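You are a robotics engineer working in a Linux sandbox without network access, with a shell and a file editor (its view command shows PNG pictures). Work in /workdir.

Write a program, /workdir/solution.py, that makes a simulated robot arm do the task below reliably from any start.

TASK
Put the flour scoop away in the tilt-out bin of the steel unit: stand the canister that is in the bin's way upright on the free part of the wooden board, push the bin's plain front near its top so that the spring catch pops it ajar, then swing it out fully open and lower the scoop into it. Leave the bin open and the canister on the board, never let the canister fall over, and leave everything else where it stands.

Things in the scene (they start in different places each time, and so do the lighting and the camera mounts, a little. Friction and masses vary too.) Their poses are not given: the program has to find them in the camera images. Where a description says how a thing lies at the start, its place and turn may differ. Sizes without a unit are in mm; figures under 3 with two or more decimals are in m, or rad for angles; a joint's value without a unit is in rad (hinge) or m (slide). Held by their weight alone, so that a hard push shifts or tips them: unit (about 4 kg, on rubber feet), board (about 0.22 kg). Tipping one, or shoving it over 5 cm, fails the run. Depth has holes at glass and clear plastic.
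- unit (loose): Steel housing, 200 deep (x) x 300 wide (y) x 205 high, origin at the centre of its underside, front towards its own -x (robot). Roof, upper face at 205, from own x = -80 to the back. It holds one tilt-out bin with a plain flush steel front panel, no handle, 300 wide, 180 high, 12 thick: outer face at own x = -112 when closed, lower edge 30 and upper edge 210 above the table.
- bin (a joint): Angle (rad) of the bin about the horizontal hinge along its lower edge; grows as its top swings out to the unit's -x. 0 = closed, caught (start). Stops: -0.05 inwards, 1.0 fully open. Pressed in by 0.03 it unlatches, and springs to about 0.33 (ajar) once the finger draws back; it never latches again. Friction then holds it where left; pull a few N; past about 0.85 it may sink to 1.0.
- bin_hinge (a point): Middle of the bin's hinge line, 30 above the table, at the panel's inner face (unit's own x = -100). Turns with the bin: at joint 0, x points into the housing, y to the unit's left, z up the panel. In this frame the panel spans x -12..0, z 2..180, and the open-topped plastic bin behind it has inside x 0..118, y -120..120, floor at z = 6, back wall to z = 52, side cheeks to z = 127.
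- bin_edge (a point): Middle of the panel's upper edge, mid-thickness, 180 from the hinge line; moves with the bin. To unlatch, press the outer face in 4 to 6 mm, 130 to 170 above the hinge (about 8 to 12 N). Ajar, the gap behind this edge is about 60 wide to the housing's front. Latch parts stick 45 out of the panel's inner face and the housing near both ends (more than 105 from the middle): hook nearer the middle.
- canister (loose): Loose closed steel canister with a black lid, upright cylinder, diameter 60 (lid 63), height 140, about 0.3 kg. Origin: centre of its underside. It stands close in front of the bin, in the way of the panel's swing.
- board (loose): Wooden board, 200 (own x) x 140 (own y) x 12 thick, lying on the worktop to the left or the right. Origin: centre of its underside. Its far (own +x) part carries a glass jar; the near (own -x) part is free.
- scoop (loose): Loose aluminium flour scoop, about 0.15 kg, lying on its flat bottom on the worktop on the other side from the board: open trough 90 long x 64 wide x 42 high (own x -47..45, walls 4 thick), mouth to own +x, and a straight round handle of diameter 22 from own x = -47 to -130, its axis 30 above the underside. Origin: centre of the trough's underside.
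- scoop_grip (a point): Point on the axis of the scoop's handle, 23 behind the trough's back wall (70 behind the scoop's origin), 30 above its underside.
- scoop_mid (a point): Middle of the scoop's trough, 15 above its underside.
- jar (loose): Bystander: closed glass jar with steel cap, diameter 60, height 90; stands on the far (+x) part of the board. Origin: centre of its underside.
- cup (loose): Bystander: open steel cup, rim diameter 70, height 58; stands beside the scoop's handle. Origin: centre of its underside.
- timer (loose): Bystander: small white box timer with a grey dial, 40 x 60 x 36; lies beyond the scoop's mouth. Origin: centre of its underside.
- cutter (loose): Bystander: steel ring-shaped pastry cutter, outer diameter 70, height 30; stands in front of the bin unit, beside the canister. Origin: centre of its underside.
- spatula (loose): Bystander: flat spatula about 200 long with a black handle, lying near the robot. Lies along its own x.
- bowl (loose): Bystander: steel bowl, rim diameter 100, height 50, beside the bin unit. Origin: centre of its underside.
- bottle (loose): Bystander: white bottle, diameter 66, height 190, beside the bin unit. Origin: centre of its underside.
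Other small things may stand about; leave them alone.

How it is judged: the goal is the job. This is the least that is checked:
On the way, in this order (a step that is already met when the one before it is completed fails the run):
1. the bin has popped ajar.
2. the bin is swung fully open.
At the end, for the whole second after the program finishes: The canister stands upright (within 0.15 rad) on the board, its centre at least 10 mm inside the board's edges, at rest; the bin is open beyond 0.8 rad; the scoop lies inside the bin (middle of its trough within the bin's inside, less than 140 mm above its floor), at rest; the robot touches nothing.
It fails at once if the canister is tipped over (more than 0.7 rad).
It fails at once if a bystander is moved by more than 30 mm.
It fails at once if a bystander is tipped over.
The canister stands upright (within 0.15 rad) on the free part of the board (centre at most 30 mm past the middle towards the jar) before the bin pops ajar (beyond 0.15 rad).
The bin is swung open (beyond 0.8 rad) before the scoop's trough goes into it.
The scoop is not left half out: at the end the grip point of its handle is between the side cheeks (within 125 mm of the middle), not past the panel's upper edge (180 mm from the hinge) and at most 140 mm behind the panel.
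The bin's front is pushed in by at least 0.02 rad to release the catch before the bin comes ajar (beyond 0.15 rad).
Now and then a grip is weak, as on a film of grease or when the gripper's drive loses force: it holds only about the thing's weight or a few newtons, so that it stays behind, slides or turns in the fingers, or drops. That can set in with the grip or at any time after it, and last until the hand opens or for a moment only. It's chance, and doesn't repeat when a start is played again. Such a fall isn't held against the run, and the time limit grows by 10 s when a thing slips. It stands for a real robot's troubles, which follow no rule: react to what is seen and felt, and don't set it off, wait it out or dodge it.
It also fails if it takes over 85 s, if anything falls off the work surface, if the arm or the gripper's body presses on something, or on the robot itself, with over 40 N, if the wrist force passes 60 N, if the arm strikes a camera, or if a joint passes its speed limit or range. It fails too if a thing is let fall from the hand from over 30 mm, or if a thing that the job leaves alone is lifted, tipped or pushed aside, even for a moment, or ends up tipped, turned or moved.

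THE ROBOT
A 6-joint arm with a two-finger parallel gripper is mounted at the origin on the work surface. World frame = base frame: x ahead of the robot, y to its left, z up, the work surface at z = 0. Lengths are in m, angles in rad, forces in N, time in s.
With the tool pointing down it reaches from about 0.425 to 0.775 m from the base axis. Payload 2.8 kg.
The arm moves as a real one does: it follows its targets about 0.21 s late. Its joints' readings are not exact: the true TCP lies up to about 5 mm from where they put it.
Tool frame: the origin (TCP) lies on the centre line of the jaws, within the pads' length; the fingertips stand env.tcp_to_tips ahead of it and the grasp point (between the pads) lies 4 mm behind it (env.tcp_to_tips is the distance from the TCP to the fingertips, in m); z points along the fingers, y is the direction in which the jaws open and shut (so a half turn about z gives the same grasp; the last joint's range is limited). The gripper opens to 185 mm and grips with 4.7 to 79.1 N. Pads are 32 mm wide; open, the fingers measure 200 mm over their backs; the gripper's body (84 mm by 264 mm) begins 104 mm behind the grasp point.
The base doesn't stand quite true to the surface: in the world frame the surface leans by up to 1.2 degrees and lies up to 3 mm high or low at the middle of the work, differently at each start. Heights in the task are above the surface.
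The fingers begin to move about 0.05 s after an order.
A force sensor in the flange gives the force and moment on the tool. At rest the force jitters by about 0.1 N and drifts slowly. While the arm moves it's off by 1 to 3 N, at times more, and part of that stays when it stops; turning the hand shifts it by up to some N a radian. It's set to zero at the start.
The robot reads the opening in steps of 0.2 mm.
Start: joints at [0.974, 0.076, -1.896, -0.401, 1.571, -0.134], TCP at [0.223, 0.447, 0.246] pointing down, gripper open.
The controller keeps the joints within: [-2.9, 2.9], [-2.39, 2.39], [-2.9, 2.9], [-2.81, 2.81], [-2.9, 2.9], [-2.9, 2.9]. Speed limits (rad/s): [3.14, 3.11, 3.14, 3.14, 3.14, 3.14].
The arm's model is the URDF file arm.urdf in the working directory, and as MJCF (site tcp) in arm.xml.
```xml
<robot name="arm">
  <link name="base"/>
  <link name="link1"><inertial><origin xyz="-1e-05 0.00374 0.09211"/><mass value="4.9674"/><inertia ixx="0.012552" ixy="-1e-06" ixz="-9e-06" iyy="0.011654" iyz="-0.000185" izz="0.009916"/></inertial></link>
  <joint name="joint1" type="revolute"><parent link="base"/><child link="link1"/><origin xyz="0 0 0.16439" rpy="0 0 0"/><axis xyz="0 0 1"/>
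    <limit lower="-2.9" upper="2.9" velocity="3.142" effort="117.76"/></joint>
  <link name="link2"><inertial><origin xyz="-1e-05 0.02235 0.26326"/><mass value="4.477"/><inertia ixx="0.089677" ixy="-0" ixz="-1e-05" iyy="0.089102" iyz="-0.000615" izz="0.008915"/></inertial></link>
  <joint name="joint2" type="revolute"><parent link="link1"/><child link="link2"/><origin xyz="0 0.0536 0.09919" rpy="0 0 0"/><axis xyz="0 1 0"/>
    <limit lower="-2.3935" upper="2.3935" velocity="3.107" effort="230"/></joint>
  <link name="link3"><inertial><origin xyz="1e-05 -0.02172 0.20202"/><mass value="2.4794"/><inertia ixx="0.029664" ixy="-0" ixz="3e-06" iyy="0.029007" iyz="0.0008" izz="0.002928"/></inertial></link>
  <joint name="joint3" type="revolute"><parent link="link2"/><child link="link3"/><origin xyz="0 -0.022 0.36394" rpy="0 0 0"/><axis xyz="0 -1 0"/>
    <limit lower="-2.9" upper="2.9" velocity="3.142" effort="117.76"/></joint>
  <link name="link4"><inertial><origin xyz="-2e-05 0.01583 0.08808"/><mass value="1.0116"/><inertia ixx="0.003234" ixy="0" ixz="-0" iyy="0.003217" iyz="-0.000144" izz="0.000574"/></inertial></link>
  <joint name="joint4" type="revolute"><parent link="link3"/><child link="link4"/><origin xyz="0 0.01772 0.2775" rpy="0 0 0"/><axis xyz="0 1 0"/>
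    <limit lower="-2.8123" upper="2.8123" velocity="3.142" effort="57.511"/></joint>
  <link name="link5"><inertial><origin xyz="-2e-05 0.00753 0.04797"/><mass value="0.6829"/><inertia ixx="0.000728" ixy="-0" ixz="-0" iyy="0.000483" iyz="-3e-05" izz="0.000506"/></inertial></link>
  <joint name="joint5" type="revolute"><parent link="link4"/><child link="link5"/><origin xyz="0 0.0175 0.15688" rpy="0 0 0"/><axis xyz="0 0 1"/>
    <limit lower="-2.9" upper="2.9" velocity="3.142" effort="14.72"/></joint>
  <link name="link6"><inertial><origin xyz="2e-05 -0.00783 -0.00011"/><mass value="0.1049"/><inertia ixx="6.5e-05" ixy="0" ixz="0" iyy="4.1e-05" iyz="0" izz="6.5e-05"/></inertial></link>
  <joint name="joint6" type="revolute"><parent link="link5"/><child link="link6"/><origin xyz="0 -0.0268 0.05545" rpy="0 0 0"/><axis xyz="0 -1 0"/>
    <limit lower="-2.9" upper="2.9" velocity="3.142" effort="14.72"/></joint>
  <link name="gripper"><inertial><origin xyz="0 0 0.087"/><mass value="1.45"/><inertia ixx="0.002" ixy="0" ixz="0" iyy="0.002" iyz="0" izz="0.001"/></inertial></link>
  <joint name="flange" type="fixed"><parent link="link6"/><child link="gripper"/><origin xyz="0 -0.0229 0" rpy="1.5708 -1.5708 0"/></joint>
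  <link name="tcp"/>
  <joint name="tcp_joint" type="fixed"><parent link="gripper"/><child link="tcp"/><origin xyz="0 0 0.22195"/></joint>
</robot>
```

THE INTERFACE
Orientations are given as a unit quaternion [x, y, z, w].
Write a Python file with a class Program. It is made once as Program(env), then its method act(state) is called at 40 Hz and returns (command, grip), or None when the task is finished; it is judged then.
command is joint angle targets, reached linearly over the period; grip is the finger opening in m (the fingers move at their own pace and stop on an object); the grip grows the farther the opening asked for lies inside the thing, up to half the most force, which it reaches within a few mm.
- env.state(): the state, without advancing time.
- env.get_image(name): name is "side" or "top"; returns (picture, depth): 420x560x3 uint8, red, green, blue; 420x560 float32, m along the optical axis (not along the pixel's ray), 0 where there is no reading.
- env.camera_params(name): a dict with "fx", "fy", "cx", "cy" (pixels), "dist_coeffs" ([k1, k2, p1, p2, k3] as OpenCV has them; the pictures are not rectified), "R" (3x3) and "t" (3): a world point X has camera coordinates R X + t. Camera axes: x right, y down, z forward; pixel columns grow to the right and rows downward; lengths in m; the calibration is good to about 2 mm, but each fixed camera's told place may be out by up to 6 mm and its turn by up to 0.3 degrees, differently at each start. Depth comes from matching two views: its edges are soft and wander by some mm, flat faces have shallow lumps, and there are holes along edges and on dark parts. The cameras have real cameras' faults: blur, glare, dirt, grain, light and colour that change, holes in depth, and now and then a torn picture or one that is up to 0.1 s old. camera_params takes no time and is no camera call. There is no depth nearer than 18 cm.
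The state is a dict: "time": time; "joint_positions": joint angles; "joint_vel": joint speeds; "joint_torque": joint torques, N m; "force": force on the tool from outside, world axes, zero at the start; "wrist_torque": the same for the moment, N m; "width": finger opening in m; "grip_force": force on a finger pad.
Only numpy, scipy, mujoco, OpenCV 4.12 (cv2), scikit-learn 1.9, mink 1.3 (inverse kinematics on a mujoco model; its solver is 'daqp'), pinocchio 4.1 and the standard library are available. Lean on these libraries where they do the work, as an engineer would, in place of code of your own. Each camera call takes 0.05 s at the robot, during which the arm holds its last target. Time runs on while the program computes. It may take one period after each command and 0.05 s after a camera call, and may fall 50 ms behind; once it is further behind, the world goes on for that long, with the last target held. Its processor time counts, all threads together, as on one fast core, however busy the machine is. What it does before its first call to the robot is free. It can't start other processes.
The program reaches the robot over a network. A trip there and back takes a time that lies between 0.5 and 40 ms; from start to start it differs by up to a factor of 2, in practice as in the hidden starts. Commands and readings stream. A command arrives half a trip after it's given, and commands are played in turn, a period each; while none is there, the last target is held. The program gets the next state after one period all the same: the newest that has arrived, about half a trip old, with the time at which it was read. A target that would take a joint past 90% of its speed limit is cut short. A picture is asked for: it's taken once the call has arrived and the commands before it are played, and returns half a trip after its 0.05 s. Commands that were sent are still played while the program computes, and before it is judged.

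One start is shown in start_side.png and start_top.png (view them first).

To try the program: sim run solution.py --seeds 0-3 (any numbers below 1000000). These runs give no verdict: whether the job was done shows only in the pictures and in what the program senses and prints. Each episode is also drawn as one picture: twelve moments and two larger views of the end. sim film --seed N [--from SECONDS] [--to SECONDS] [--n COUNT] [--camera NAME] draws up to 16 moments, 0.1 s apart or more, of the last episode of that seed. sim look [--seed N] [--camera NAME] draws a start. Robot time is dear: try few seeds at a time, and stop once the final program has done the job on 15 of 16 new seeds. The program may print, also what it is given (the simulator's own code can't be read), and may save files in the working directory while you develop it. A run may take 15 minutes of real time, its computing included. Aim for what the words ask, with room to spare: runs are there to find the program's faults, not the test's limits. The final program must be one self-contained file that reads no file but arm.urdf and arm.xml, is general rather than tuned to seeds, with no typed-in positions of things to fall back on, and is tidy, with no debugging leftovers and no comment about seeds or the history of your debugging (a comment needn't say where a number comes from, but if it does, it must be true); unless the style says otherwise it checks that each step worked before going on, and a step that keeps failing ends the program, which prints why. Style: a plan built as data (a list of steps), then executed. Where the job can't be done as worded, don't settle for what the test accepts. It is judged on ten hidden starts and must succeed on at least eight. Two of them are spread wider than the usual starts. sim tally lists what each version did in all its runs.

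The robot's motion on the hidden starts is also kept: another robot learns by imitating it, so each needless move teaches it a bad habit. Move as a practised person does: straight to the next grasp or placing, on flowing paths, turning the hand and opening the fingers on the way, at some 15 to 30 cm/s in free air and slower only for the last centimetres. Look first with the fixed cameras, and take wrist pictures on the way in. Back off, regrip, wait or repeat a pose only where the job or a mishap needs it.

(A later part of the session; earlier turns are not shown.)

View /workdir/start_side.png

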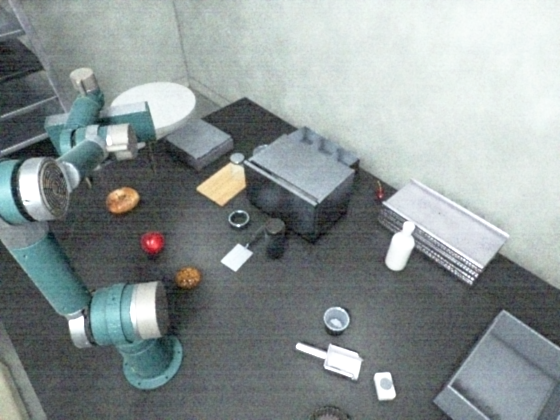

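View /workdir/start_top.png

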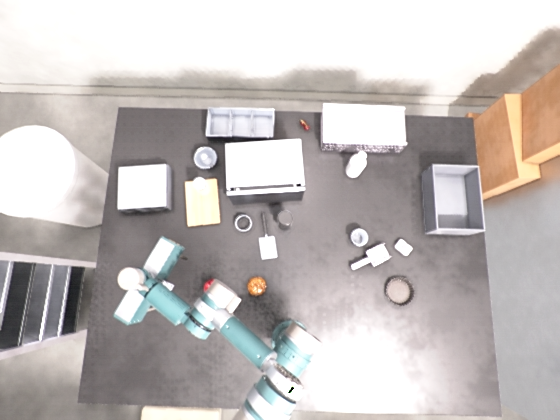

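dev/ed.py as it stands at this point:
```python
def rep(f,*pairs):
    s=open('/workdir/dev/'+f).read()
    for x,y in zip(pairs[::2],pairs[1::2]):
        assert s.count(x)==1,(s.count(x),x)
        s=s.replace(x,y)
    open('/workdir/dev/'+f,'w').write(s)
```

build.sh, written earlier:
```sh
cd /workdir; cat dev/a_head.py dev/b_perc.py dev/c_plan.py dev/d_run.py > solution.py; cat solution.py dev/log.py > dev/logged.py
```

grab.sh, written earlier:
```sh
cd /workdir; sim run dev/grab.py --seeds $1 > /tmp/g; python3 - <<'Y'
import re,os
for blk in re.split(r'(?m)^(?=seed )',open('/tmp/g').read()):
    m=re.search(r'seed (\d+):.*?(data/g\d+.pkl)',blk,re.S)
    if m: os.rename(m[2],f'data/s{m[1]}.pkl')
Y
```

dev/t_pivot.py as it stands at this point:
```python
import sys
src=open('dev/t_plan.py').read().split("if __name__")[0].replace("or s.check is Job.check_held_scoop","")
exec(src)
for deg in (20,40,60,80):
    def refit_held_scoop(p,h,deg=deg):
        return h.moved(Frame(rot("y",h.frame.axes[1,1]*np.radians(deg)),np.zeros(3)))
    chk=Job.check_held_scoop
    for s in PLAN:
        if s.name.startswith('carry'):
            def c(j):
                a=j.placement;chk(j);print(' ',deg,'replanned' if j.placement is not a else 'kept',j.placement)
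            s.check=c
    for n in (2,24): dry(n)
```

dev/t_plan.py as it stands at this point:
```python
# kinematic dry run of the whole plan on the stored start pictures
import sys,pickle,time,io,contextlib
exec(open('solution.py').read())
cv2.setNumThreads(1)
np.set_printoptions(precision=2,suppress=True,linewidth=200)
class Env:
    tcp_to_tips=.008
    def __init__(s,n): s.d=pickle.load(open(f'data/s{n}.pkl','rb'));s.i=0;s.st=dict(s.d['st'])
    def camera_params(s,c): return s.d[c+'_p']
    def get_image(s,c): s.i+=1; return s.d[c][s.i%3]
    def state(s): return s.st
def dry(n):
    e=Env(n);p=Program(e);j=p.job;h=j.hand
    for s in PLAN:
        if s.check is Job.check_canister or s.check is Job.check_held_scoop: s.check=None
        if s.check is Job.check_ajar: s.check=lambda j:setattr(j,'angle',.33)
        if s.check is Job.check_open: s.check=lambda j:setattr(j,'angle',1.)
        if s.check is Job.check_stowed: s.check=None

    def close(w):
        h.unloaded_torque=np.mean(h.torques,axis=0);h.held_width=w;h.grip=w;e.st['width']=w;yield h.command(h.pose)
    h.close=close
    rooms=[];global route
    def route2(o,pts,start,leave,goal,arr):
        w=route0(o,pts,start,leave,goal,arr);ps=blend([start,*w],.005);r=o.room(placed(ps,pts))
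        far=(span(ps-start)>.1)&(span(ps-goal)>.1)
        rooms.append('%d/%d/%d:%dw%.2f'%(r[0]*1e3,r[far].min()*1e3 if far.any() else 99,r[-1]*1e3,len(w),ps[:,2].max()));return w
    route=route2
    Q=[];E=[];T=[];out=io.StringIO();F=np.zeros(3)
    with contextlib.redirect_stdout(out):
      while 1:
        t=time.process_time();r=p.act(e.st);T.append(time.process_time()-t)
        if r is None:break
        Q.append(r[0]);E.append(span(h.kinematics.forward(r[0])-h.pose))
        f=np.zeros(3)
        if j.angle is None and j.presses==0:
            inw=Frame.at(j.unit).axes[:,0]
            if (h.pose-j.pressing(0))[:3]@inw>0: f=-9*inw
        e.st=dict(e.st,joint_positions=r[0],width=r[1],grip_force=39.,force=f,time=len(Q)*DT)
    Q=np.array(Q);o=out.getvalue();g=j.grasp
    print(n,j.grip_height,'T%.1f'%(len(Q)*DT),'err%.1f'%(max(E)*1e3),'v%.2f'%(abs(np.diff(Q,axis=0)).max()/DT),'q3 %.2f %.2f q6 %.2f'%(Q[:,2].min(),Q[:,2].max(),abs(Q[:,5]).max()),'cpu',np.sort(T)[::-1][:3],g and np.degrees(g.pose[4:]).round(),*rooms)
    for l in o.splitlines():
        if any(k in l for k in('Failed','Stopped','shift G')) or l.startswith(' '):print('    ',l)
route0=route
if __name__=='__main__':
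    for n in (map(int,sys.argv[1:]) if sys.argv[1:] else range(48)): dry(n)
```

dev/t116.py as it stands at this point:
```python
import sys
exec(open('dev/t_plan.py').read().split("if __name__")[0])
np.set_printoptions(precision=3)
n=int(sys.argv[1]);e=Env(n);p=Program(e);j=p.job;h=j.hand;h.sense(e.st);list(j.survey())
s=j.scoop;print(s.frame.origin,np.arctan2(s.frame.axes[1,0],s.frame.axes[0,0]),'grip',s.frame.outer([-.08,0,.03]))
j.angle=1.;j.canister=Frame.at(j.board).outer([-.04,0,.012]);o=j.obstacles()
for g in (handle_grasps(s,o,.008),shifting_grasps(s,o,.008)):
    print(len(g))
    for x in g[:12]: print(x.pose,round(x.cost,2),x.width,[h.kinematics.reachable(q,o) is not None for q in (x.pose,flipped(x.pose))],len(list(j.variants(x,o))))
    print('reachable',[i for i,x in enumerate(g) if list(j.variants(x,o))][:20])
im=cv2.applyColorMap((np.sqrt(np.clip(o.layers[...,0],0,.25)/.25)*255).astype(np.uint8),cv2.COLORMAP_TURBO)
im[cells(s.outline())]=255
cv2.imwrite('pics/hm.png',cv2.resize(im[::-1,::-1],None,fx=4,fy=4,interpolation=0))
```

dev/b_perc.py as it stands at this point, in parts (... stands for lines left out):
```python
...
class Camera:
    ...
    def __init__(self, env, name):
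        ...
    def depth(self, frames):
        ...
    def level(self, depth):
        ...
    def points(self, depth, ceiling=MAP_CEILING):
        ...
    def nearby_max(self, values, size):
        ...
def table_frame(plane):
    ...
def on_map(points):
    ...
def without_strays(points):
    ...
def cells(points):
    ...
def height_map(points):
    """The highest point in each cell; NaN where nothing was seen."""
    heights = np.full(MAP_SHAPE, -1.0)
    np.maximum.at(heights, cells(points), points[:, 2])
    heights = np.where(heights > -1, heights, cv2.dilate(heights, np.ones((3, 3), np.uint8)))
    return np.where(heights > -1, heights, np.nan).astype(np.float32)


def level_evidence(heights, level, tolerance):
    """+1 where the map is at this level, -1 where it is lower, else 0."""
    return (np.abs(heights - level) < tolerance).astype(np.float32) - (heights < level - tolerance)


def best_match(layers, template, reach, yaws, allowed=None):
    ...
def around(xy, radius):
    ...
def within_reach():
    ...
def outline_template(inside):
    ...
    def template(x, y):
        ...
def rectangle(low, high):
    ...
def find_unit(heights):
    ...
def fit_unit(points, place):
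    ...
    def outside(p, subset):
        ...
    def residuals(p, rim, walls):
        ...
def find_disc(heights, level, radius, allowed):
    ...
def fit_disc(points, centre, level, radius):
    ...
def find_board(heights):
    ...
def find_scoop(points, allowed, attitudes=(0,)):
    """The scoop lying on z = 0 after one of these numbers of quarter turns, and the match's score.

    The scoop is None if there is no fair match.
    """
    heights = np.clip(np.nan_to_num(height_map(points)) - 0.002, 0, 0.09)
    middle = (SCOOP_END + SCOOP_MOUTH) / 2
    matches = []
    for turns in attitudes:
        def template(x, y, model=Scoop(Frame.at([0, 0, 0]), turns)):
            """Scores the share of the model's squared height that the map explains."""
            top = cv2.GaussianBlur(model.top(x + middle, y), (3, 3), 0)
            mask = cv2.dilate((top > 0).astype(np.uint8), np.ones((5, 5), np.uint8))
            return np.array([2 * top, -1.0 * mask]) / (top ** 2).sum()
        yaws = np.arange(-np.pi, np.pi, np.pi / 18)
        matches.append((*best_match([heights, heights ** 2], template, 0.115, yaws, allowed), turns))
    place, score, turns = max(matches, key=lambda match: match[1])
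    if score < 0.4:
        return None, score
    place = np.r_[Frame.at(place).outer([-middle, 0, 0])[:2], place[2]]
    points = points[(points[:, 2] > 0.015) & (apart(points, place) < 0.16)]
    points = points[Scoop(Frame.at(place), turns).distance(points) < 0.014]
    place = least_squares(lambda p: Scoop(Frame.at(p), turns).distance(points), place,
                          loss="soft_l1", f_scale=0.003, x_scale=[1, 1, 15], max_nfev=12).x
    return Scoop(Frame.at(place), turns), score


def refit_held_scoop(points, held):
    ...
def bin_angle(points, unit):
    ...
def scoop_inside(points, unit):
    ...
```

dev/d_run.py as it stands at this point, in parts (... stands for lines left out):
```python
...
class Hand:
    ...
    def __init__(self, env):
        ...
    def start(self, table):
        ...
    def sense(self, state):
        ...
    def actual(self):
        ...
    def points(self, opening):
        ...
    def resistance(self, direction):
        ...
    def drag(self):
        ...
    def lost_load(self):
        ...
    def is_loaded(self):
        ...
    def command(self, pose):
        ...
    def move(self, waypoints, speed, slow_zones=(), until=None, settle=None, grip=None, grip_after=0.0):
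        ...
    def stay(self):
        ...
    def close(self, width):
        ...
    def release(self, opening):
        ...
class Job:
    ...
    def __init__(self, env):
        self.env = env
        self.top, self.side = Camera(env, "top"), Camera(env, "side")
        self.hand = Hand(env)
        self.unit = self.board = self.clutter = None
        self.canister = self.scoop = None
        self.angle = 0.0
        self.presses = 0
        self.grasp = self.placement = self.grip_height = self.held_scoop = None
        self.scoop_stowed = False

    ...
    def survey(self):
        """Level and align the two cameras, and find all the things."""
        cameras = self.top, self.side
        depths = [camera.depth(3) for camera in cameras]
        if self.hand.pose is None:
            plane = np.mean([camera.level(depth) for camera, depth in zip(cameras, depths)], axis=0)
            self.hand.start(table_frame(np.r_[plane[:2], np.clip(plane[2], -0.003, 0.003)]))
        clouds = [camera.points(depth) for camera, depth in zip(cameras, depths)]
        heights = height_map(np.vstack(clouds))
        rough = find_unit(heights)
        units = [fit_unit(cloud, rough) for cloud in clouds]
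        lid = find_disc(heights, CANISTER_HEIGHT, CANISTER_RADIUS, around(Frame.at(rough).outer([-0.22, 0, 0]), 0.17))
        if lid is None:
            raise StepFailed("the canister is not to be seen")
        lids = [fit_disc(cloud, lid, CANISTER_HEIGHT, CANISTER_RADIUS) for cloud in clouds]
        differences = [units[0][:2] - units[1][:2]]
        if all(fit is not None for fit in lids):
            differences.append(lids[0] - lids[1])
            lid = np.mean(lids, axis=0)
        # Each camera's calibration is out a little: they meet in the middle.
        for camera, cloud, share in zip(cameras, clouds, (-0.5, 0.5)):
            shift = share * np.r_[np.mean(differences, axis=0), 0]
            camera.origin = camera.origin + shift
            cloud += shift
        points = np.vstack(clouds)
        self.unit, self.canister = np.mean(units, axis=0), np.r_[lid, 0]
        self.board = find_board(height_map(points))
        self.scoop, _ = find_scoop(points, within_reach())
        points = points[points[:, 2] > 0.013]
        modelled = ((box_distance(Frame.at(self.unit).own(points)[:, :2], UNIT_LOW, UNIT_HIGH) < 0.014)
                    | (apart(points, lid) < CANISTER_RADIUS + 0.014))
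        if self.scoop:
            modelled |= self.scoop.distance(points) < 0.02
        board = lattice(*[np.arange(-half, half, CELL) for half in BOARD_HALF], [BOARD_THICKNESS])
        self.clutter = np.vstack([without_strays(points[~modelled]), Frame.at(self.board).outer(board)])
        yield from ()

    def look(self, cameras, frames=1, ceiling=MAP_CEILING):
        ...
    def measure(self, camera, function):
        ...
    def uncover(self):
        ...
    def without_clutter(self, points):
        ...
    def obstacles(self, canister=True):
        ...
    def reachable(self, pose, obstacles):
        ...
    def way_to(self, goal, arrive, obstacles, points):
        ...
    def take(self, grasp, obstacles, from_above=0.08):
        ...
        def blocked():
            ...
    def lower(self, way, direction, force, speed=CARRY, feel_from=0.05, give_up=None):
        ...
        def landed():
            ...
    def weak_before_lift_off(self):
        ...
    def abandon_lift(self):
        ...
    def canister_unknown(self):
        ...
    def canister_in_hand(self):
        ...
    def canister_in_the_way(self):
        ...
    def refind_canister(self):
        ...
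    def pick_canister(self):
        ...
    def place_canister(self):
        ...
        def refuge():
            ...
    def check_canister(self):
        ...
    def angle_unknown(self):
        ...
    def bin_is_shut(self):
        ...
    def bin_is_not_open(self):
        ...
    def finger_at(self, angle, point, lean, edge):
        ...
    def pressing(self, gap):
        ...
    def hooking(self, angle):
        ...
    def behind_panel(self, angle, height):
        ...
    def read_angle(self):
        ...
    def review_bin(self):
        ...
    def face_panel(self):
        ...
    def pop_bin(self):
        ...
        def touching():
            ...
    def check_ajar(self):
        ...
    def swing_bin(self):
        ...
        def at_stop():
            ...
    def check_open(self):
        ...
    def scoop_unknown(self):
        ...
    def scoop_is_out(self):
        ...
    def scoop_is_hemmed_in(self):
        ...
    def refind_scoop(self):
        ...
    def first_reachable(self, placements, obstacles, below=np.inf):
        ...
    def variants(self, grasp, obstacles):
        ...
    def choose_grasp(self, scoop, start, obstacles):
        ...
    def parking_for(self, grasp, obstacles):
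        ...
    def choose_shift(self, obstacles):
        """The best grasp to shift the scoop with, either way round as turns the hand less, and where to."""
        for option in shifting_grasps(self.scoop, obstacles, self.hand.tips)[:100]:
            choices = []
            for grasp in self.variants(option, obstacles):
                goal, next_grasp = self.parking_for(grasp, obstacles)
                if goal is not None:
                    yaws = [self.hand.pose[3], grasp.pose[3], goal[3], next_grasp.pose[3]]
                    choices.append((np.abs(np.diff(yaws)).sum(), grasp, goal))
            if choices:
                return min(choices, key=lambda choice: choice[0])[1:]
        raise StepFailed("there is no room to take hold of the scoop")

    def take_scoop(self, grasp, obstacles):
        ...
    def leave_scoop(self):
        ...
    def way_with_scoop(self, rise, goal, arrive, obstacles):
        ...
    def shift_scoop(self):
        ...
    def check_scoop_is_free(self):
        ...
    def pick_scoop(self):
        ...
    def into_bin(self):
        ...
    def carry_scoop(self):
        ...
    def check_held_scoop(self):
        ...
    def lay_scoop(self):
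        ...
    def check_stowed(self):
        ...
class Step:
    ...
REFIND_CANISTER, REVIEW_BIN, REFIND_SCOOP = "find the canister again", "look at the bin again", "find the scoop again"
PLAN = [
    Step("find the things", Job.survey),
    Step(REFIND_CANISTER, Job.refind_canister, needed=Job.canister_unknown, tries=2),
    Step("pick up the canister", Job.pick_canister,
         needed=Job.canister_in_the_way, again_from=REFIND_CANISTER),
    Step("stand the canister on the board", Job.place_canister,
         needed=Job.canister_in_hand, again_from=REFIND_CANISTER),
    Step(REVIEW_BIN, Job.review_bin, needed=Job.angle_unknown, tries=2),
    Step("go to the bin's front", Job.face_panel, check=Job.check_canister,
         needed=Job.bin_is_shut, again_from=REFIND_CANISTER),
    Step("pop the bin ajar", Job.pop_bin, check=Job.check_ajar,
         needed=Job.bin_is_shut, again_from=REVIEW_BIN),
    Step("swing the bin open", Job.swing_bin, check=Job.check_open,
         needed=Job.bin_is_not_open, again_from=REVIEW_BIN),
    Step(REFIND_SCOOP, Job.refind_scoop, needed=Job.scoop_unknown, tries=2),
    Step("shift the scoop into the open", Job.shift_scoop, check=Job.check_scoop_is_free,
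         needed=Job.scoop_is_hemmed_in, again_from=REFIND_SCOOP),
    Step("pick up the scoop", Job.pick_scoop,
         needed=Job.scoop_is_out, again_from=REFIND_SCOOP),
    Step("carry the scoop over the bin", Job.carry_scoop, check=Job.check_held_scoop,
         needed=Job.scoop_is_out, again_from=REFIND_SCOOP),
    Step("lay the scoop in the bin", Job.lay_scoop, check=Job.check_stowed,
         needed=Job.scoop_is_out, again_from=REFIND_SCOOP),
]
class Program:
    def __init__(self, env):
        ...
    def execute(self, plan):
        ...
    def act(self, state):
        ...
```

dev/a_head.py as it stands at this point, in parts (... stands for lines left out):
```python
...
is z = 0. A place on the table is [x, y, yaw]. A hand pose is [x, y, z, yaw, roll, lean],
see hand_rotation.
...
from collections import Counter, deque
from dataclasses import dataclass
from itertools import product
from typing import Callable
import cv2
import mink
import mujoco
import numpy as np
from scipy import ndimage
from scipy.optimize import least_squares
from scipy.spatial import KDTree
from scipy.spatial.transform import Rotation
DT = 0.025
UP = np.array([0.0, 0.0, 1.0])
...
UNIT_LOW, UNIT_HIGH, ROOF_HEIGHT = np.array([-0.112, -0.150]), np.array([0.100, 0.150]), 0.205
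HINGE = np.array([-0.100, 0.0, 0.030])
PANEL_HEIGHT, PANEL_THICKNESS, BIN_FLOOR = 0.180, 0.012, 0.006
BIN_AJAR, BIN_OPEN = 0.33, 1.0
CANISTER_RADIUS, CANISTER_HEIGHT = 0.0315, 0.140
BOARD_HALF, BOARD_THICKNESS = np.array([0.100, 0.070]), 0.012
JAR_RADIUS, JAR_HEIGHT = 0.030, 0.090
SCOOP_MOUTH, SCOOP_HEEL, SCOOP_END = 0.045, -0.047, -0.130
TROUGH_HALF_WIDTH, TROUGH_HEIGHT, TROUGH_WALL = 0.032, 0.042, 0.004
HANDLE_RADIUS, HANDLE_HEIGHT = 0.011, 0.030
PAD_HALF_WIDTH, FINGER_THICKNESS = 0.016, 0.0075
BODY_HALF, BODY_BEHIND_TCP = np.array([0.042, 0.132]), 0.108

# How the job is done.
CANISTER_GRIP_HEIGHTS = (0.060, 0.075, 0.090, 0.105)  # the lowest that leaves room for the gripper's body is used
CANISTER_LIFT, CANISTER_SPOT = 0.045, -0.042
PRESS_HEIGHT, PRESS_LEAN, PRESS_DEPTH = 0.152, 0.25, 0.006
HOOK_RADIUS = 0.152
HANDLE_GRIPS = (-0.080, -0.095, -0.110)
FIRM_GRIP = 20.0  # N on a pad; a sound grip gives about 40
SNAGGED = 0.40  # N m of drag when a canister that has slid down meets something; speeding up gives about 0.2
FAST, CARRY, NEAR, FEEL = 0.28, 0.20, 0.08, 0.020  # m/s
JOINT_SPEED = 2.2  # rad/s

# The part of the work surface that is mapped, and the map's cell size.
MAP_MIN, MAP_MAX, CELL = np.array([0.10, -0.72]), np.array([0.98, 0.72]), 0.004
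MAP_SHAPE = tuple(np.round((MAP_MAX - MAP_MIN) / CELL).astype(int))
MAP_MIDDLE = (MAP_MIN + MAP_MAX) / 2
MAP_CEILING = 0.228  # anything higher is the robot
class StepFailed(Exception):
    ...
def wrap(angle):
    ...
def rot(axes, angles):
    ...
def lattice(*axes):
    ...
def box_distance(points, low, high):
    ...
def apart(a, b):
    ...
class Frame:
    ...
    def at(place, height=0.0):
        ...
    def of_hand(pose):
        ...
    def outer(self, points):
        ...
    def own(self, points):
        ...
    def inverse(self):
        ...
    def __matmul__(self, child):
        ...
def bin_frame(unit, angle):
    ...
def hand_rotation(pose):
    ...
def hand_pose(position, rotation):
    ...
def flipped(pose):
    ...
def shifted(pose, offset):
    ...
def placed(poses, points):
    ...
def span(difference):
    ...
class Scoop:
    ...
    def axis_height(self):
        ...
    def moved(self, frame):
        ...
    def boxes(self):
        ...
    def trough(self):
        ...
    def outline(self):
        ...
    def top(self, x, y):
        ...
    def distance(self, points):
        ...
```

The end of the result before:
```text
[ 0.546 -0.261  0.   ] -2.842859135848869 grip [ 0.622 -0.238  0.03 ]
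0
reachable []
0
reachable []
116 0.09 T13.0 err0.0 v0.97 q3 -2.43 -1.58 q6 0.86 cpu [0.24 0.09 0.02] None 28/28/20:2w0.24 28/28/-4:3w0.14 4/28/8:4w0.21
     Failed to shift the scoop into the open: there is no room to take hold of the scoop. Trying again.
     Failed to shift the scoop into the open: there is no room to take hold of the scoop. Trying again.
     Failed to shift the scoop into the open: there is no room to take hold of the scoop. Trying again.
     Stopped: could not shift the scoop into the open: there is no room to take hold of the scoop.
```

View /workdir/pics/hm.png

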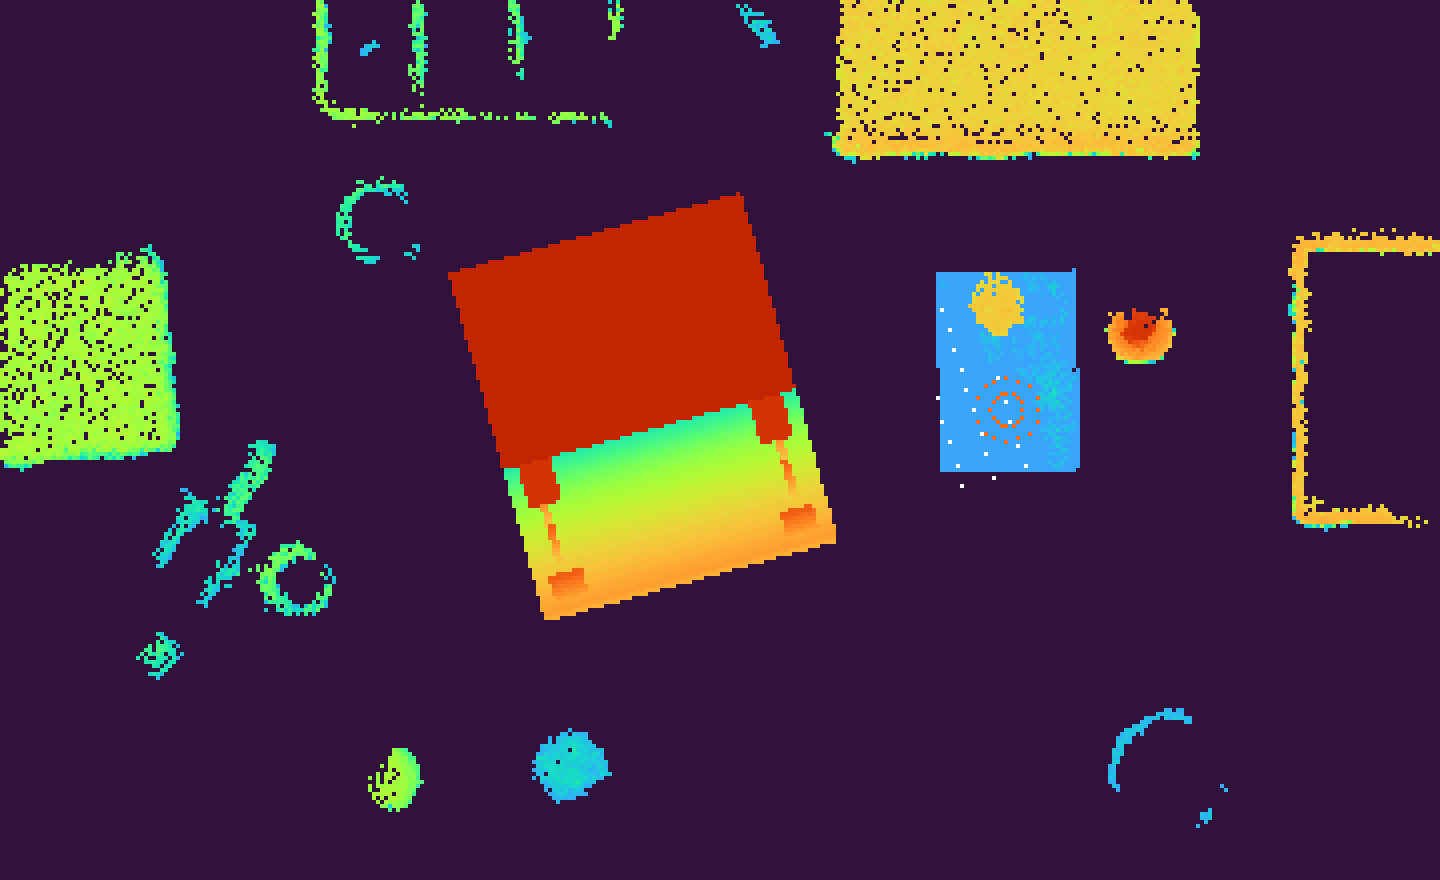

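```bash
cd /workdir && cat > dev/t_margin.py <<'X'
import sys
exec(open('dev/t_plan.py').read().split("if __name__")[0])
fs=find_scoop;cap={}
def find_scoop(p,a,*k):
    cap['p']=p;cap['a']=a;return fs(p,a,*k)
import glob
bm=best_match;last={}
def best_match(*a,**k):
    r=bm(*a,**k);last['r']=r;return r
for n in sorted(int(f[6:-4]) for f in glob.glob('data/s*.pkl')):
    e=Env(n);p=Program(e);j=p.job;j.hand.sense(e.st);list(j.survey())
    P,A=cap['p'],cap['a'].copy();out=[]
    for k in range(3):
        fs(P,A);pl,sc=last['r'];A&=~around(pl,.09)
        u=Frame.at(j.unit)
        out.append('%.2f(%.2f,%.2f)%s%s'%(sc,*pl[:2],'B' if apart(pl,j.board)<.13 else '','*' if u.own(np.r_[pl[:2],0])[1]*u.own(np.r_[j.board[:2],0])[1]<0 else ''))
    print(n,*out)
X
OMP_NUM_THREADS=1 python3 dev/t_margin.py
```

```text
0 0.65(0.44,0.43)* 0.47(0.52,-0.38)B 0.46(0.41,-0.06)
1 0.76(0.48,0.38)* 0.46(0.44,-0.29)B 0.43(0.44,0.57)*
2 0.79(0.49,0.36)* 0.48(0.42,-0.28)B 0.43(0.63,0.37)*
3 0.66(0.47,0.33)* 0.49(0.57,-0.26)B 0.42(0.61,0.40)*
4 0.73(0.54,0.25)* 0.50(0.43,-0.27)B 0.47(0.45,0.24)*
5 0.80(0.53,-0.32)* 0.49(0.38,0.31)B 0.47(0.52,-0.16)*
6 0.71(0.41,0.30)* 0.49(0.57,-0.21)B 0.44(0.35,0.23)*
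7 0.67(0.36,0.39)* 0.48(0.34,-0.39)B 0.46(0.51,0.42)*
8 0.80(0.53,-0.30)* 0.49(0.49,0.37)B 0.43(0.25,0.15)
9 0.83(0.43,-0.35)* 0.46(0.41,0.35)B 0.44(0.37,0.43)B
10 0.83(0.47,-0.45)* 0.48(0.39,0.38)B 0.44(0.59,-0.35)*
11 0.69(0.41,0.30)* 0.51(0.56,0.41)* 0.50(0.41,-0.41)B
12 0.70(0.57,-0.29)* 0.48(0.52,0.39)B 0.45(0.45,0.45)B
13 0.77(0.39,0.36)* 0.48(0.53,-0.33)B 0.44(0.51,0.43)*
14 0.79(0.59,-0.23)* 0.47(0.40,0.33)B 0.43(0.65,0.31)
15 0.78(0.54,-0.45)* 0.48(0.52,0.28)B 0.46(0.25,0.14)
16 0.58(0.38,0.43)* 0.49(0.47,-0.24)B 0.43(0.45,-0.33)B
17 0.65(0.48,0.39)* 0.47(0.38,-0.39)B 0.42(0.23,0.17)*
18 0.72(0.49,-0.33)* 0.50(0.45,0.34)B 0.43(0.57,-0.39)*
19 0.71(0.41,-0.20)* 0.46(0.35,0.44)B 0.43(0.46,-0.07)*
20 0.74(0.57,-0.40)* 0.50(0.40,0.35)B 0.47(0.55,0.11)
21 0.62(0.42,0.43)* 0.47(0.38,-0.33)B 0.45(0.55,0.41)*
22 0.69(0.53,-0.39)* 0.50(0.73,0.41) 0.47(0.47,0.43)B
23 0.61(0.41,0.48)* 0.47(0.49,-0.26)B 0.43(0.25,0.14)*
24 0.59(0.61,0.31)* 0.49(0.42,-0.24)B 0.44(0.34,-0.29)B
25 0.73(0.40,0.41)* 0.49(0.39,-0.33)B 0.47(0.39,0.51)*
26 0.75(0.56,-0.36)* 0.46(0.34,0.38)B 0.41(0.50,-0.43)*
27 0.74(0.44,0.31)* 0.47(0.33,-0.43)B 0.43(0.51,0.43)*
28 0.81(0.46,-0.35)* 0.48(0.45,0.33)B 0.47(0.51,-0.43)*
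29 0.73(0.54,-0.46)* 0.48(0.53,0.29)B 0.46(0.26,0.13)
30 0.73(0.46,-0.40)* 0.50(0.54,0.35)B 0.44(0.54,-0.49)*
31 0.79(0.54,-0.33)* 0.47(0.40,0.48)B 0.46(0.46,-0.37)*
32 0.73(0.50,-0.37)* 0.48(0.42,0.39)B 0.45(0.47,-0.02)*
33 0.70(0.48,0.27)* 0.49(0.56,-0.32)B 0.46(0.55,0.37)*
34 0.64(0.56,0.37)* 0.49(0.49,0.31)* 0.48(0.40,-0.31)B
35 0.77(0.45,-0.38)* 0.50(0.46,0.37)B 0.44(0.31,-0.43)*
36 0.66(0.46,0.35)* 0.49(0.57,-0.33)B 0.47(0.61,0.34)*
37 0.73(0.47,0.42)* 0.48(0.49,-0.34)B 0.42(0.71,0.31)*
38 0.75(0.41,0.33)* 0.47(0.27,0.27)* 0.46(0.55,-0.27)B
39 0.55(0.61,-0.27)* 0.46(0.34,0.30)B 0.43(0.25,0.16)
40 0.73(0.57,0.32)* 0.49(0.43,-0.40)B 0.48(0.71,0.44)*
41 0.84(0.42,-0.26)* 0.46(0.41,0.33)B 0.46(0.41,-0.35)*
42 0.75(0.54,-0.26)* 0.48(0.51,0.27)B 0.46(0.46,-0.35)*
43 0.65(0.41,0.46)* 0.47(0.52,-0.34)B 0.43(0.40,-0.00)
44 0.78(0.44,-0.37)* 0.45(0.49,-0.24)* 0.45(0.55,0.33)B
45 0.76(0.50,-0.38)* 0.49(0.75,0.36) 0.47(0.37,0.35)B
46 0.73(0.40,-0.23)* 0.48(0.51,0.26)B 0.47(0.49,-0.25)*
47 0.62(0.49,0.36)* 0.46(0.54,-0.49)B 0.44(0.52,0.27)*
116 0.51(0.59,-0.25)B 0.47(0.73,0.37)* 0.44(0.55,-0.33)B
```

```bash
cd /workdir && cat > dev/t_crop.py <<'X'
import sys
exec(open('dev/t_plan.py').read().split("if __name__")[0])
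rows=[]
for n,c in ((116,(.44,.47)),(39,(.61,-.27)),(16,(.38,.43)),(24,(.61,.31))):
    e=Env(n);p=Program(e);j=p.job;j.hand.sense(e.st);list(j.survey())
    cl=[k.points(k.depth(3)) for k in (j.top,j.side)];row=[]
    for P in (*cl,np.vstack(cl)):
        H=height_map(P);i,k=cells(np.array(c));H=H[i-35:i+35,k-35:k+35]
        im=cv2.applyColorMap((np.clip(np.nan_to_num(H),0,.06)/.06*255).astype(np.uint8),cv2.COLORMAP_TURBO);im[np.isnan(H)]=255
        row.append(cv2.resize(im[::-1,::-1],None,fx=5,fy=5,interpolation=0))
    rows.append(np.vstack(row))
cv2.imwrite('pics/hm.png',np.hstack(rows))
X
OMP_NUM_THREADS=1 python3 dev/t_crop.py
```

View /workdir/pics/hm.png

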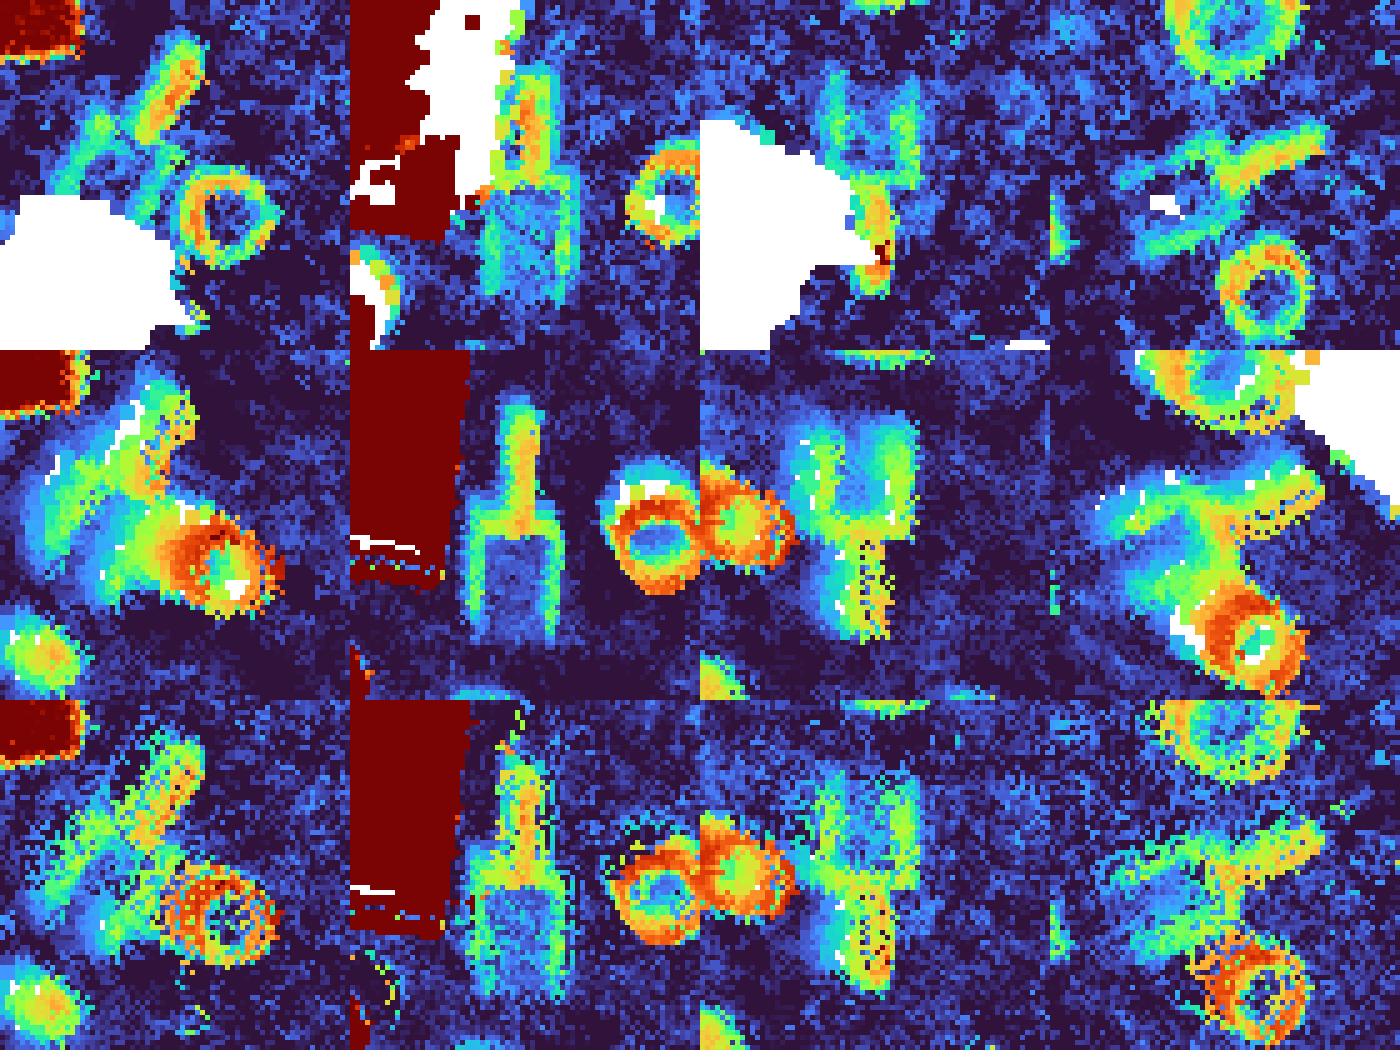

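```bash
cd /workdir && cat > dev/t_m2.py <<'X'
import sys,glob
exec(open('dev/t_plan.py').read().split("if __name__")[0])
def tmpl(kind,dil):
    middle=(SCOOP_END+SCOOP_MOUTH)/2;model=Scoop(Frame.at([0,0,0]))
    def template(x,y):
        top=cv2.GaussianBlur(model.top(x+middle,y),(3,3),0)
        mask=cv2.dilate((top>0).astype(np.uint8),np.ones((dil,dil),np.uint8))
        if kind=='sse': return np.array([2*top,-1.*mask])/(top**2).sum()
    return template
res={}
ns=sorted(int(f[6:-4]) for f in glob.glob('data/s*.pkl'))
for n in ns:
    e=Env(n);p=Program(e);j=p.job;j.hand.sense(e.st);list(j.survey())
    truth=j.scoop.frame.outer([-.0425,0,0]) if n!=116 else np.array([.455,.485,0])
    cl=[k.points(k.depth(3)) for k in (j.top,j.side)]
    Hs=[height_map(c) for c in cl]
    Hm=[np.where(np.isnan(h),h,cv2.medianBlur(np.nan_to_num(h),3)) for h in Hs]
    maps=dict(max=height_map(np.vstack(cl)),min=np.fmin(*Hs),minmed=np.fmin(*Hm),mean=np.nanmean(Hs,0),top=np.where(np.isnan(Hs[0]),Hs[1],Hs[0]))
    for mk,H in maps.items():
      for dil,cap,off in ((5,.09,.002),(7,.09,.002),(9,.05,.002),(7,.05,.002),(7,.05,0)):
        h=np.clip(np.nan_to_num(H)-off,0,cap).astype(np.float32);y=np.arange(-np.pi,np.pi,np.pi/18)
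        a=best_match([h,h*h],tmpl('sse',dil),.125,y,around(truth,.03))[1]
        b=best_match([h,h*h],tmpl('sse',dil),.125,y,within_reach()&~around(truth,.03))[1]
        res.setdefault((mk,dil,cap,off),[]).append((a,b))
for k,v in res.items():
    v=np.array(v);m=v[:,0]-v[:,1];i=np.argsort(m)[:4]
    print(k,'true min %.2f med %.2f false max %.2f'%(v[:,0].min(),np.median(v[:,0]),v[:,1].max()),m[i],[ns[x] for x in i])
X
OMP_NUM_THREADS=1 python3 -W ignore dev/t_m2.py
```

```text
('max', 5, 0.09, 0.002) true min 0.43 med 0.73 false max 0.53 [-0.08  0.08  0.09  0.1 ] [116, 16, 39, 24]
('max', 7, 0.09, 0.002) true min 0.33 med 0.72 false max 0.50 [-0.12  0.05  0.09  0.12] [116, 39, 24, 16]
('max', 9, 0.05, 0.002) true min 0.22 med 0.71 false max 0.49 [-0.19  0.03  0.12  0.12] [116, 24, 16, 39]
('max', 7, 0.05, 0.002) true min 0.33 med 0.72 false max 0.50 [-0.12  0.08  0.12  0.15] [116, 24, 16, 23]
('max', 7, 0.05, 0) true min 0.23 med 0.69 false max 0.52 [-0.23 -0.01  0.03  0.06] [116, 24, 16, 23]
('min', 5, 0.09, 0.002) true min 0.59 med 0.71 false max 0.53 [0.09 0.12 0.15 0.15] [22, 45, 23, 21]
('min', 7, 0.09, 0.002) true min 0.58 med 0.71 false max 0.52 [0.13 0.14 0.16 0.17] [22, 21, 23, 45]
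('min', 9, 0.05, 0.002) true min 0.57 med 0.70 false max 0.51 [0.14 0.16 0.17 0.18] [21, 22, 23, 45]
('min', 7, 0.05, 0.002) true min 0.58 med 0.71 false max 0.52 [0.13 0.14 0.16 0.17] [22, 21, 23, 45]
('min', 7, 0.05, 0) true min 0.61 med 0.73 false max 0.54 [0.14 0.16 0.18 0.18] [21, 23, 20, 22]
('minmed', 5, 0.09, 0.002) true min 0.61 med 0.77 false max 0.56 [0.1  0.12 0.17 0.17] [22, 45, 30, 19]
('minmed', 7, 0.09, 0.002) true min 0.61 med 0.76 false max 0.54 [0.14 0.17 0.18 0.19] [22, 45, 19, 23]
('minmed', 9, 0.05, 0.002) true min 0.61 med 0.76 false max 0.53 [0.18 0.18 0.19 0.2 ] [22, 45, 19, 23]
('minmed', 7, 0.05, 0.002) true min 0.61 med 0.76 false max 0.54 [0.14 0.17 0.18 0.19] [22, 45, 19, 23]
('minmed', 7, 0.05, 0) true min 0.65 med 0.78 false max 0.56 [0.19 0.19 0.19 0.2 ] [23, 22, 45, 20]
('mean', 5, 0.09, 0.002) true min 0.61 med 0.79 false max 0.56 [0.1  0.15 0.19 0.21] [116, 39, 34, 23]
('mean', 7, 0.09, 0.002) true min 0.54 med 0.79 false max 0.54 [0.08 0.17 0.22 0.23] [116, 39, 34, 21]
('mean', 9, 0.05, 0.002) true min 0.45 med 0.78 false max 0.53 [0.03 0.19 0.2  0.22] [116, 39, 24, 21]
('mean', 7, 0.05, 0.002) true min 0.54 med 0.79 false max 0.54 [0.08 0.19 0.22 0.23] [116, 39, 34, 21]
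('mean', 7, 0.05, 0) true min 0.45 med 0.77 false max 0.55 [-0.03  0.15  0.16  0.17] [116, 39, 24, 16]
('top', 5, 0.09, 0.002) true min 0.52 med 0.77 false max 0.57 [0.03 0.17 0.18 0.18] [39, 34, 25, 33]
('top', 7, 0.09, 0.002) true min 0.39 med 0.76 false max 0.55 [-0.07  0.18  0.18  0.19] [39, 33, 31, 25]
('top', 9, 0.05, 0.002) true min 0.45 med 0.75 false max 0.53 [0.03 0.15 0.16 0.17] [39, 116, 31, 29]
('top', 7, 0.05, 0.002) true min 0.48 med 0.76 false max 0.55 [0.02 0.18 0.18 0.19] [39, 33, 31, 25]
('top', 7, 0.05, 0) true min 0.40 med 0.75 false max 0.56 [-0.05  0.12  0.15  0.16] [39, 29, 116, 23]
```

```bash
cd /workdir && python3 - <<'X'
import sys,re;sys.path.insert(0,'dev')
from ed import rep
rep('b_perc.py','''def level_evidence(''','''def agreed(clouds):
    """The cameras' points, cut down to the lower of their height maps: each smears things out on their far side."""
    maps = [height_map(cloud) for cloud in clouds]
    ceiling = np.fmin(*[np.where(np.isnan(one), one, cv2.medianBlur(np.nan_to_num(one), 3)) for one in maps])
    points = np.vstack(clouds)
    points[:, 2] = np.fmin(points[:, 2], ceiling[cells(points)])
    return points


def level_evidence(''',
'np.nan_to_num(height_map(points)) - 0.002, 0, 0.09)','np.nan_to_num(height_map(points)), 0, 0.09)',
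'np.ones((5, 5), np.uint8))\n            return np.array([2','np.ones((7, 7), np.uint8))\n            return np.array([2')
rep('d_run.py','''        self.scoop, _ = find_scoop(points, within_reach())
''','''        scoop, score = find_scoop(agreed(clouds), within_reach() & ~around(self.board, 0.15))
        self.scoop = scoop if score > SURE_MATCH else None
''','''        raise StepFailed("there is no room to take hold of the scoop")''','''        self.scoop = None
        raise StepFailed("there is no room to take hold of the scoop")''')
rep('a_head.py','''FIRM_GRIP =''','''SURE_MATCH = 0.58  # a scoop that matches worse at the start is looked for again with the arm out of the way
FIRM_GRIP =''')
X
sh dev/build.sh; sh dev/grab.sh 200-247; OMP_NUM_THREADS=1 python3 dev/t_margin.py
```

```text
0 0.74(0.44,0.43)* 0.46(0.39,0.29)* 0.40(0.41,-0.07)
1 0.83(0.48,0.38)* 0.42(0.75,-0.29) 0.41(0.45,0.49)*
2 0.83(0.49,0.36)* 0.42(0.76,0.37)* 0.40(0.63,0.44)*
3 0.81(0.47,0.33)* 0.44(0.38,0.31)* 0.44(0.60,0.38)*
4 0.81(0.54,0.25)* 0.45(0.45,0.23)* 0.43(0.18,-0.53)
5 0.81(0.53,-0.31)* 0.46(0.75,-0.26)* 0.45(0.51,-0.40)*
6 0.75(0.41,0.31)* 0.46(0.18,-0.52) 0.45(0.35,0.23)*
7 0.75(0.36,0.39)* 0.47(0.51,0.42)* 0.43(0.45,-0.01)
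8 0.82(0.53,-0.30)* 0.43(0.60,-0.25)* 0.42(0.18,-0.53)*
9 0.76(0.44,-0.35)* 0.42(0.75,-0.33)* 0.40(0.35,-0.32)*
10 0.85(0.47,-0.45)* 0.46(0.40,-0.51)* 0.42(0.22,-0.51)*
11 0.76(0.41,0.30)* 0.48(0.56,0.41)* 0.46(0.33,0.27)*
12 0.70(0.57,-0.29)* 0.45(0.76,-0.22)* 0.42(0.25,0.14)
13 0.81(0.39,0.36)* 0.45(0.64,0.45)* 0.42(0.51,0.43)*
14 0.78(0.59,-0.23)* 0.47(0.65,0.31) 0.40(0.43,-0.19)*
15 0.82(0.54,-0.45)* 0.46(0.79,0.27) 0.42(0.52,-0.29)*
16 0.71(0.38,0.43)* 0.44(0.64,0.41)* 0.37(0.53,0.38)*
17 0.78(0.48,0.39)* 0.44(0.39,0.42)* 0.42(0.72,0.22)*
18 0.71(0.49,-0.33)* 0.45(0.23,-0.51)* 0.43(0.83,-0.01)
19 0.70(0.40,-0.20)* 0.45(0.49,-0.17)* 0.41(0.77,-0.24)*
20 0.66(0.57,-0.40)* 0.46(0.54,0.11) 0.42(0.77,0.31)
21 0.66(0.42,0.43)* 0.47(0.55,0.34)* 0.42(0.58,0.12)*
22 0.67(0.54,-0.39)* 0.47(0.73,0.42) 0.43(0.67,-0.45)*
23 0.64(0.41,0.48)* 0.46(0.77,-0.32) 0.42(0.53,0.43)*
24 0.74(0.61,0.31)* 0.45(0.53,0.47)* 0.42(0.23,-0.52)
25 0.76(0.40,0.41)* 0.48(0.39,0.51)* 0.46(0.71,-0.29)
26 0.81(0.56,-0.36)* 0.45(0.49,-0.42)* 0.40(0.70,-0.30)*
27 0.79(0.44,0.31)* 0.47(0.73,-0.33) 0.44(0.52,0.43)*
28 0.79(0.46,-0.35)* 0.48(0.51,-0.43)* 0.41(0.34,-0.21)*
29 0.75(0.54,-0.47)* 0.39(0.19,-0.53)* 0.39(0.37,0.10)
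30 0.68(0.46,-0.40)* 0.38(0.25,0.14) 0.37(0.54,-0.50)*
31 0.84(0.54,-0.33)* 0.45(0.46,-0.37)* 0.43(0.68,-0.45)*
32 0.78(0.50,-0.37)* 0.47(0.45,-0.44)* 0.43(0.66,0.49)
33 0.74(0.48,0.27)* 0.46(0.43,0.36)* 0.46(0.55,0.37)*
34 0.75(0.56,0.37)* 0.50(0.67,0.45)* 0.47(0.49,0.31)*
35 0.76(0.45,-0.38)* 0.41(0.53,-0.33)* 0.40(0.76,0.37)
36 0.78(0.46,0.35)* 0.44(0.42,0.49)* 0.43(0.61,0.34)*
37 0.81(0.47,0.42)* 0.43(0.18,-0.52) 0.42(0.48,0.33)*
38 0.81(0.41,0.33)* 0.45(0.50,0.37)* 0.42(0.23,-0.52)
39 0.67(0.61,-0.27)* 0.41(0.40,-0.27)* 0.37(0.22,0.18)
40 0.79(0.57,0.32)* 0.44(0.50,0.26)* 0.44(0.71,0.44)*
41 0.82(0.42,-0.26)* 0.47(0.41,-0.35)* 0.46(0.74,-0.25)*
42 0.76(0.54,-0.26)* 0.44(0.45,-0.35)* 0.42(0.17,-0.51)*
43 0.71(0.41,0.46)* 0.48(0.73,-0.23) 0.43(0.59,0.46)*
44 0.79(0.45,-0.37)* 0.50(0.41,-0.45)* 0.46(0.61,0.49)
45 0.64(0.50,-0.38)* 0.42(0.63,-0.37)* 0.41(0.68,0.35)
46 0.73(0.40,-0.24)* 0.47(0.72,-0.36)* 0.43(0.49,-0.25)*
47 0.74(0.49,0.36)* 0.47(0.64,0.37)* 0.44(0.52,0.27)*
116 0.68(0.46,0.50)* 0.43(0.73,0.37)* 0.43(0.32,0.55)*
200 0.81(0.42,0.42)* 0.48(0.74,-0.29) 0.39(0.27,0.38)*
201 0.74(0.55,0.36)* 0.41(0.46,0.36)* 0.41(0.77,-0.31)
202 0.80(0.37,-0.39)* 0.45(0.76,-0.26)* 0.42(0.53,-0.43)*
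203 0.72(0.44,0.47)* 0.50(0.77,-0.30) 0.42(0.35,0.47)*
204 0.84(0.59,-0.21)* 0.39(0.25,0.15)* 0.39(0.63,-0.34)*
205 0.79(0.49,-0.27)* 0.47(0.67,0.33) 0.46(0.73,0.26)
206 0.71(0.54,0.34)* 0.45(0.75,0.32)* 0.43(0.59,0.27)*
207 0.72(0.52,0.28)* 0.42(0.43,0.25)* 0.41(0.47,0.42)*
208 0.77(0.51,-0.30)* 0.52(0.50,-0.39)* 0.45(0.74,-0.30)*
209 0.71(0.46,0.34)* 0.44(0.59,0.38)* 0.42(0.39,0.29)*
210 0.72(0.39,0.31)* 0.49(0.77,-0.30) 0.43(0.55,0.28)*
211 0.78(0.53,0.40)* 0.42(0.49,0.27)* 0.40(0.82,0.02)
212 0.54(0.43,0.47)* 0.43(0.58,0.41)* 0.41(0.37,0.03)*
213 0.75(0.60,0.29)* 0.43(0.54,0.44)* 0.43(0.77,0.30)*
214 0.80(0.49,0.44)* 0.44(0.41,0.58)* 0.41(0.74,0.40)*
215 0.69(0.41,0.49)* 0.43(0.63,0.34)* 0.42(0.43,0.35)*
216 0.74(0.41,0.32)* 0.44(0.72,-0.30) 0.43(0.33,0.28)*
217 0.82(0.50,0.42)* 0.47(0.47,0.51)* 0.46(0.51,0.25)*
218 0.82(0.59,-0.36)* 0.48(0.45,-0.49)* 0.40(0.21,0.18)
219 0.72(0.51,-0.33)* 0.44(0.35,-0.39)* 0.39(0.24,0.15)
220 0.82(0.37,0.36)* 0.45(0.23,-0.52) 0.44(0.77,-0.29)
221 0.68(0.46,0.43)* 0.47(0.33,0.52)* 0.44(0.73,-0.30)
222 0.78(0.38,-0.27)* 0.47(0.71,-0.24)* 0.42(0.53,-0.19)*
223 0.84(0.53,-0.35)* 0.47(0.53,-0.44)* 0.46(0.52,-0.20)*
224 0.70(0.42,-0.43)* 0.44(0.74,-0.35)* 0.41(0.20,-0.52)*
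225 0.85(0.36,-0.41)* 0.47(0.27,-0.41)* 0.43(0.73,0.33)
226 0.71(0.49,-0.23)* 0.43(0.31,-0.22)* 0.43(0.72,-0.33)*
227 0.76(0.46,0.43)* 0.43(0.72,-0.27) 0.42(0.40,0.30)*
228 0.76(0.46,-0.25)* 0.45(0.53,-0.31)* 0.44(0.39,-0.16)*
229 0.78(0.47,-0.38)* 0.43(0.38,-0.41)* 0.42(0.15,-0.47)*
230 0.72(0.49,0.35)* 0.48(0.58,0.33)* 0.47(0.35,0.35)*
231 0.83(0.31,0.35)* 0.47(0.28,0.43)* 0.42(0.32,0.20)
232 0.75(0.49,-0.27)* 0.46(0.71,-0.35)* 0.43(0.33,-0.27)*
233 0.86(0.49,-0.33)* 0.46(0.44,-0.40)* 0.44(0.57,-0.22)*
234 0.80(0.47,0.27)* 0.44(0.40,0.21)* 0.43(0.60,0.39)*
235 0.74(0.45,0.38)* 0.45(0.43,0.52)* 0.45(0.36,0.40)*
236 0.73(0.57,-0.35)* 0.52(0.64,-0.45)* 0.42(0.50,-0.29)*
237 0.75(0.47,-0.33)* 0.45(0.53,-0.27)* 0.43(0.31,-0.42)*
238 0.76(0.56,-0.25)* 0.49(0.48,-0.30)* 0.41(0.23,-0.52)*
239 0.72(0.39,-0.42)* 0.44(0.75,0.37) 0.44(0.77,0.28)
240 0.68(0.48,-0.34)* 0.39(0.61,-0.43)* 0.39(0.24,0.15)
241 0.74(0.48,0.30)* 0.46(0.32,0.36)* 0.40(0.63,-0.40)
242 0.71(0.46,-0.24)* 0.48(0.41,-0.09)* 0.46(0.48,-0.33)*
243 0.72(0.48,-0.37)* 0.40(0.53,-0.51)* 0.38(0.23,-0.52)*
244 0.77(0.41,-0.34)* 0.46(0.32,-0.34)* 0.41(0.23,-0.52)*
245 0.83(0.42,0.23)* 0.45(0.41,0.38)* 0.42(0.27,0.23)*
246 0.82(0.55,-0.35)* 0.45(0.72,0.35) 0.42(0.62,-0.29)*
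247 0.72(0.48,-0.36)* 0.48(0.40,-0.33)* 0.43(0.67,0.37)
```

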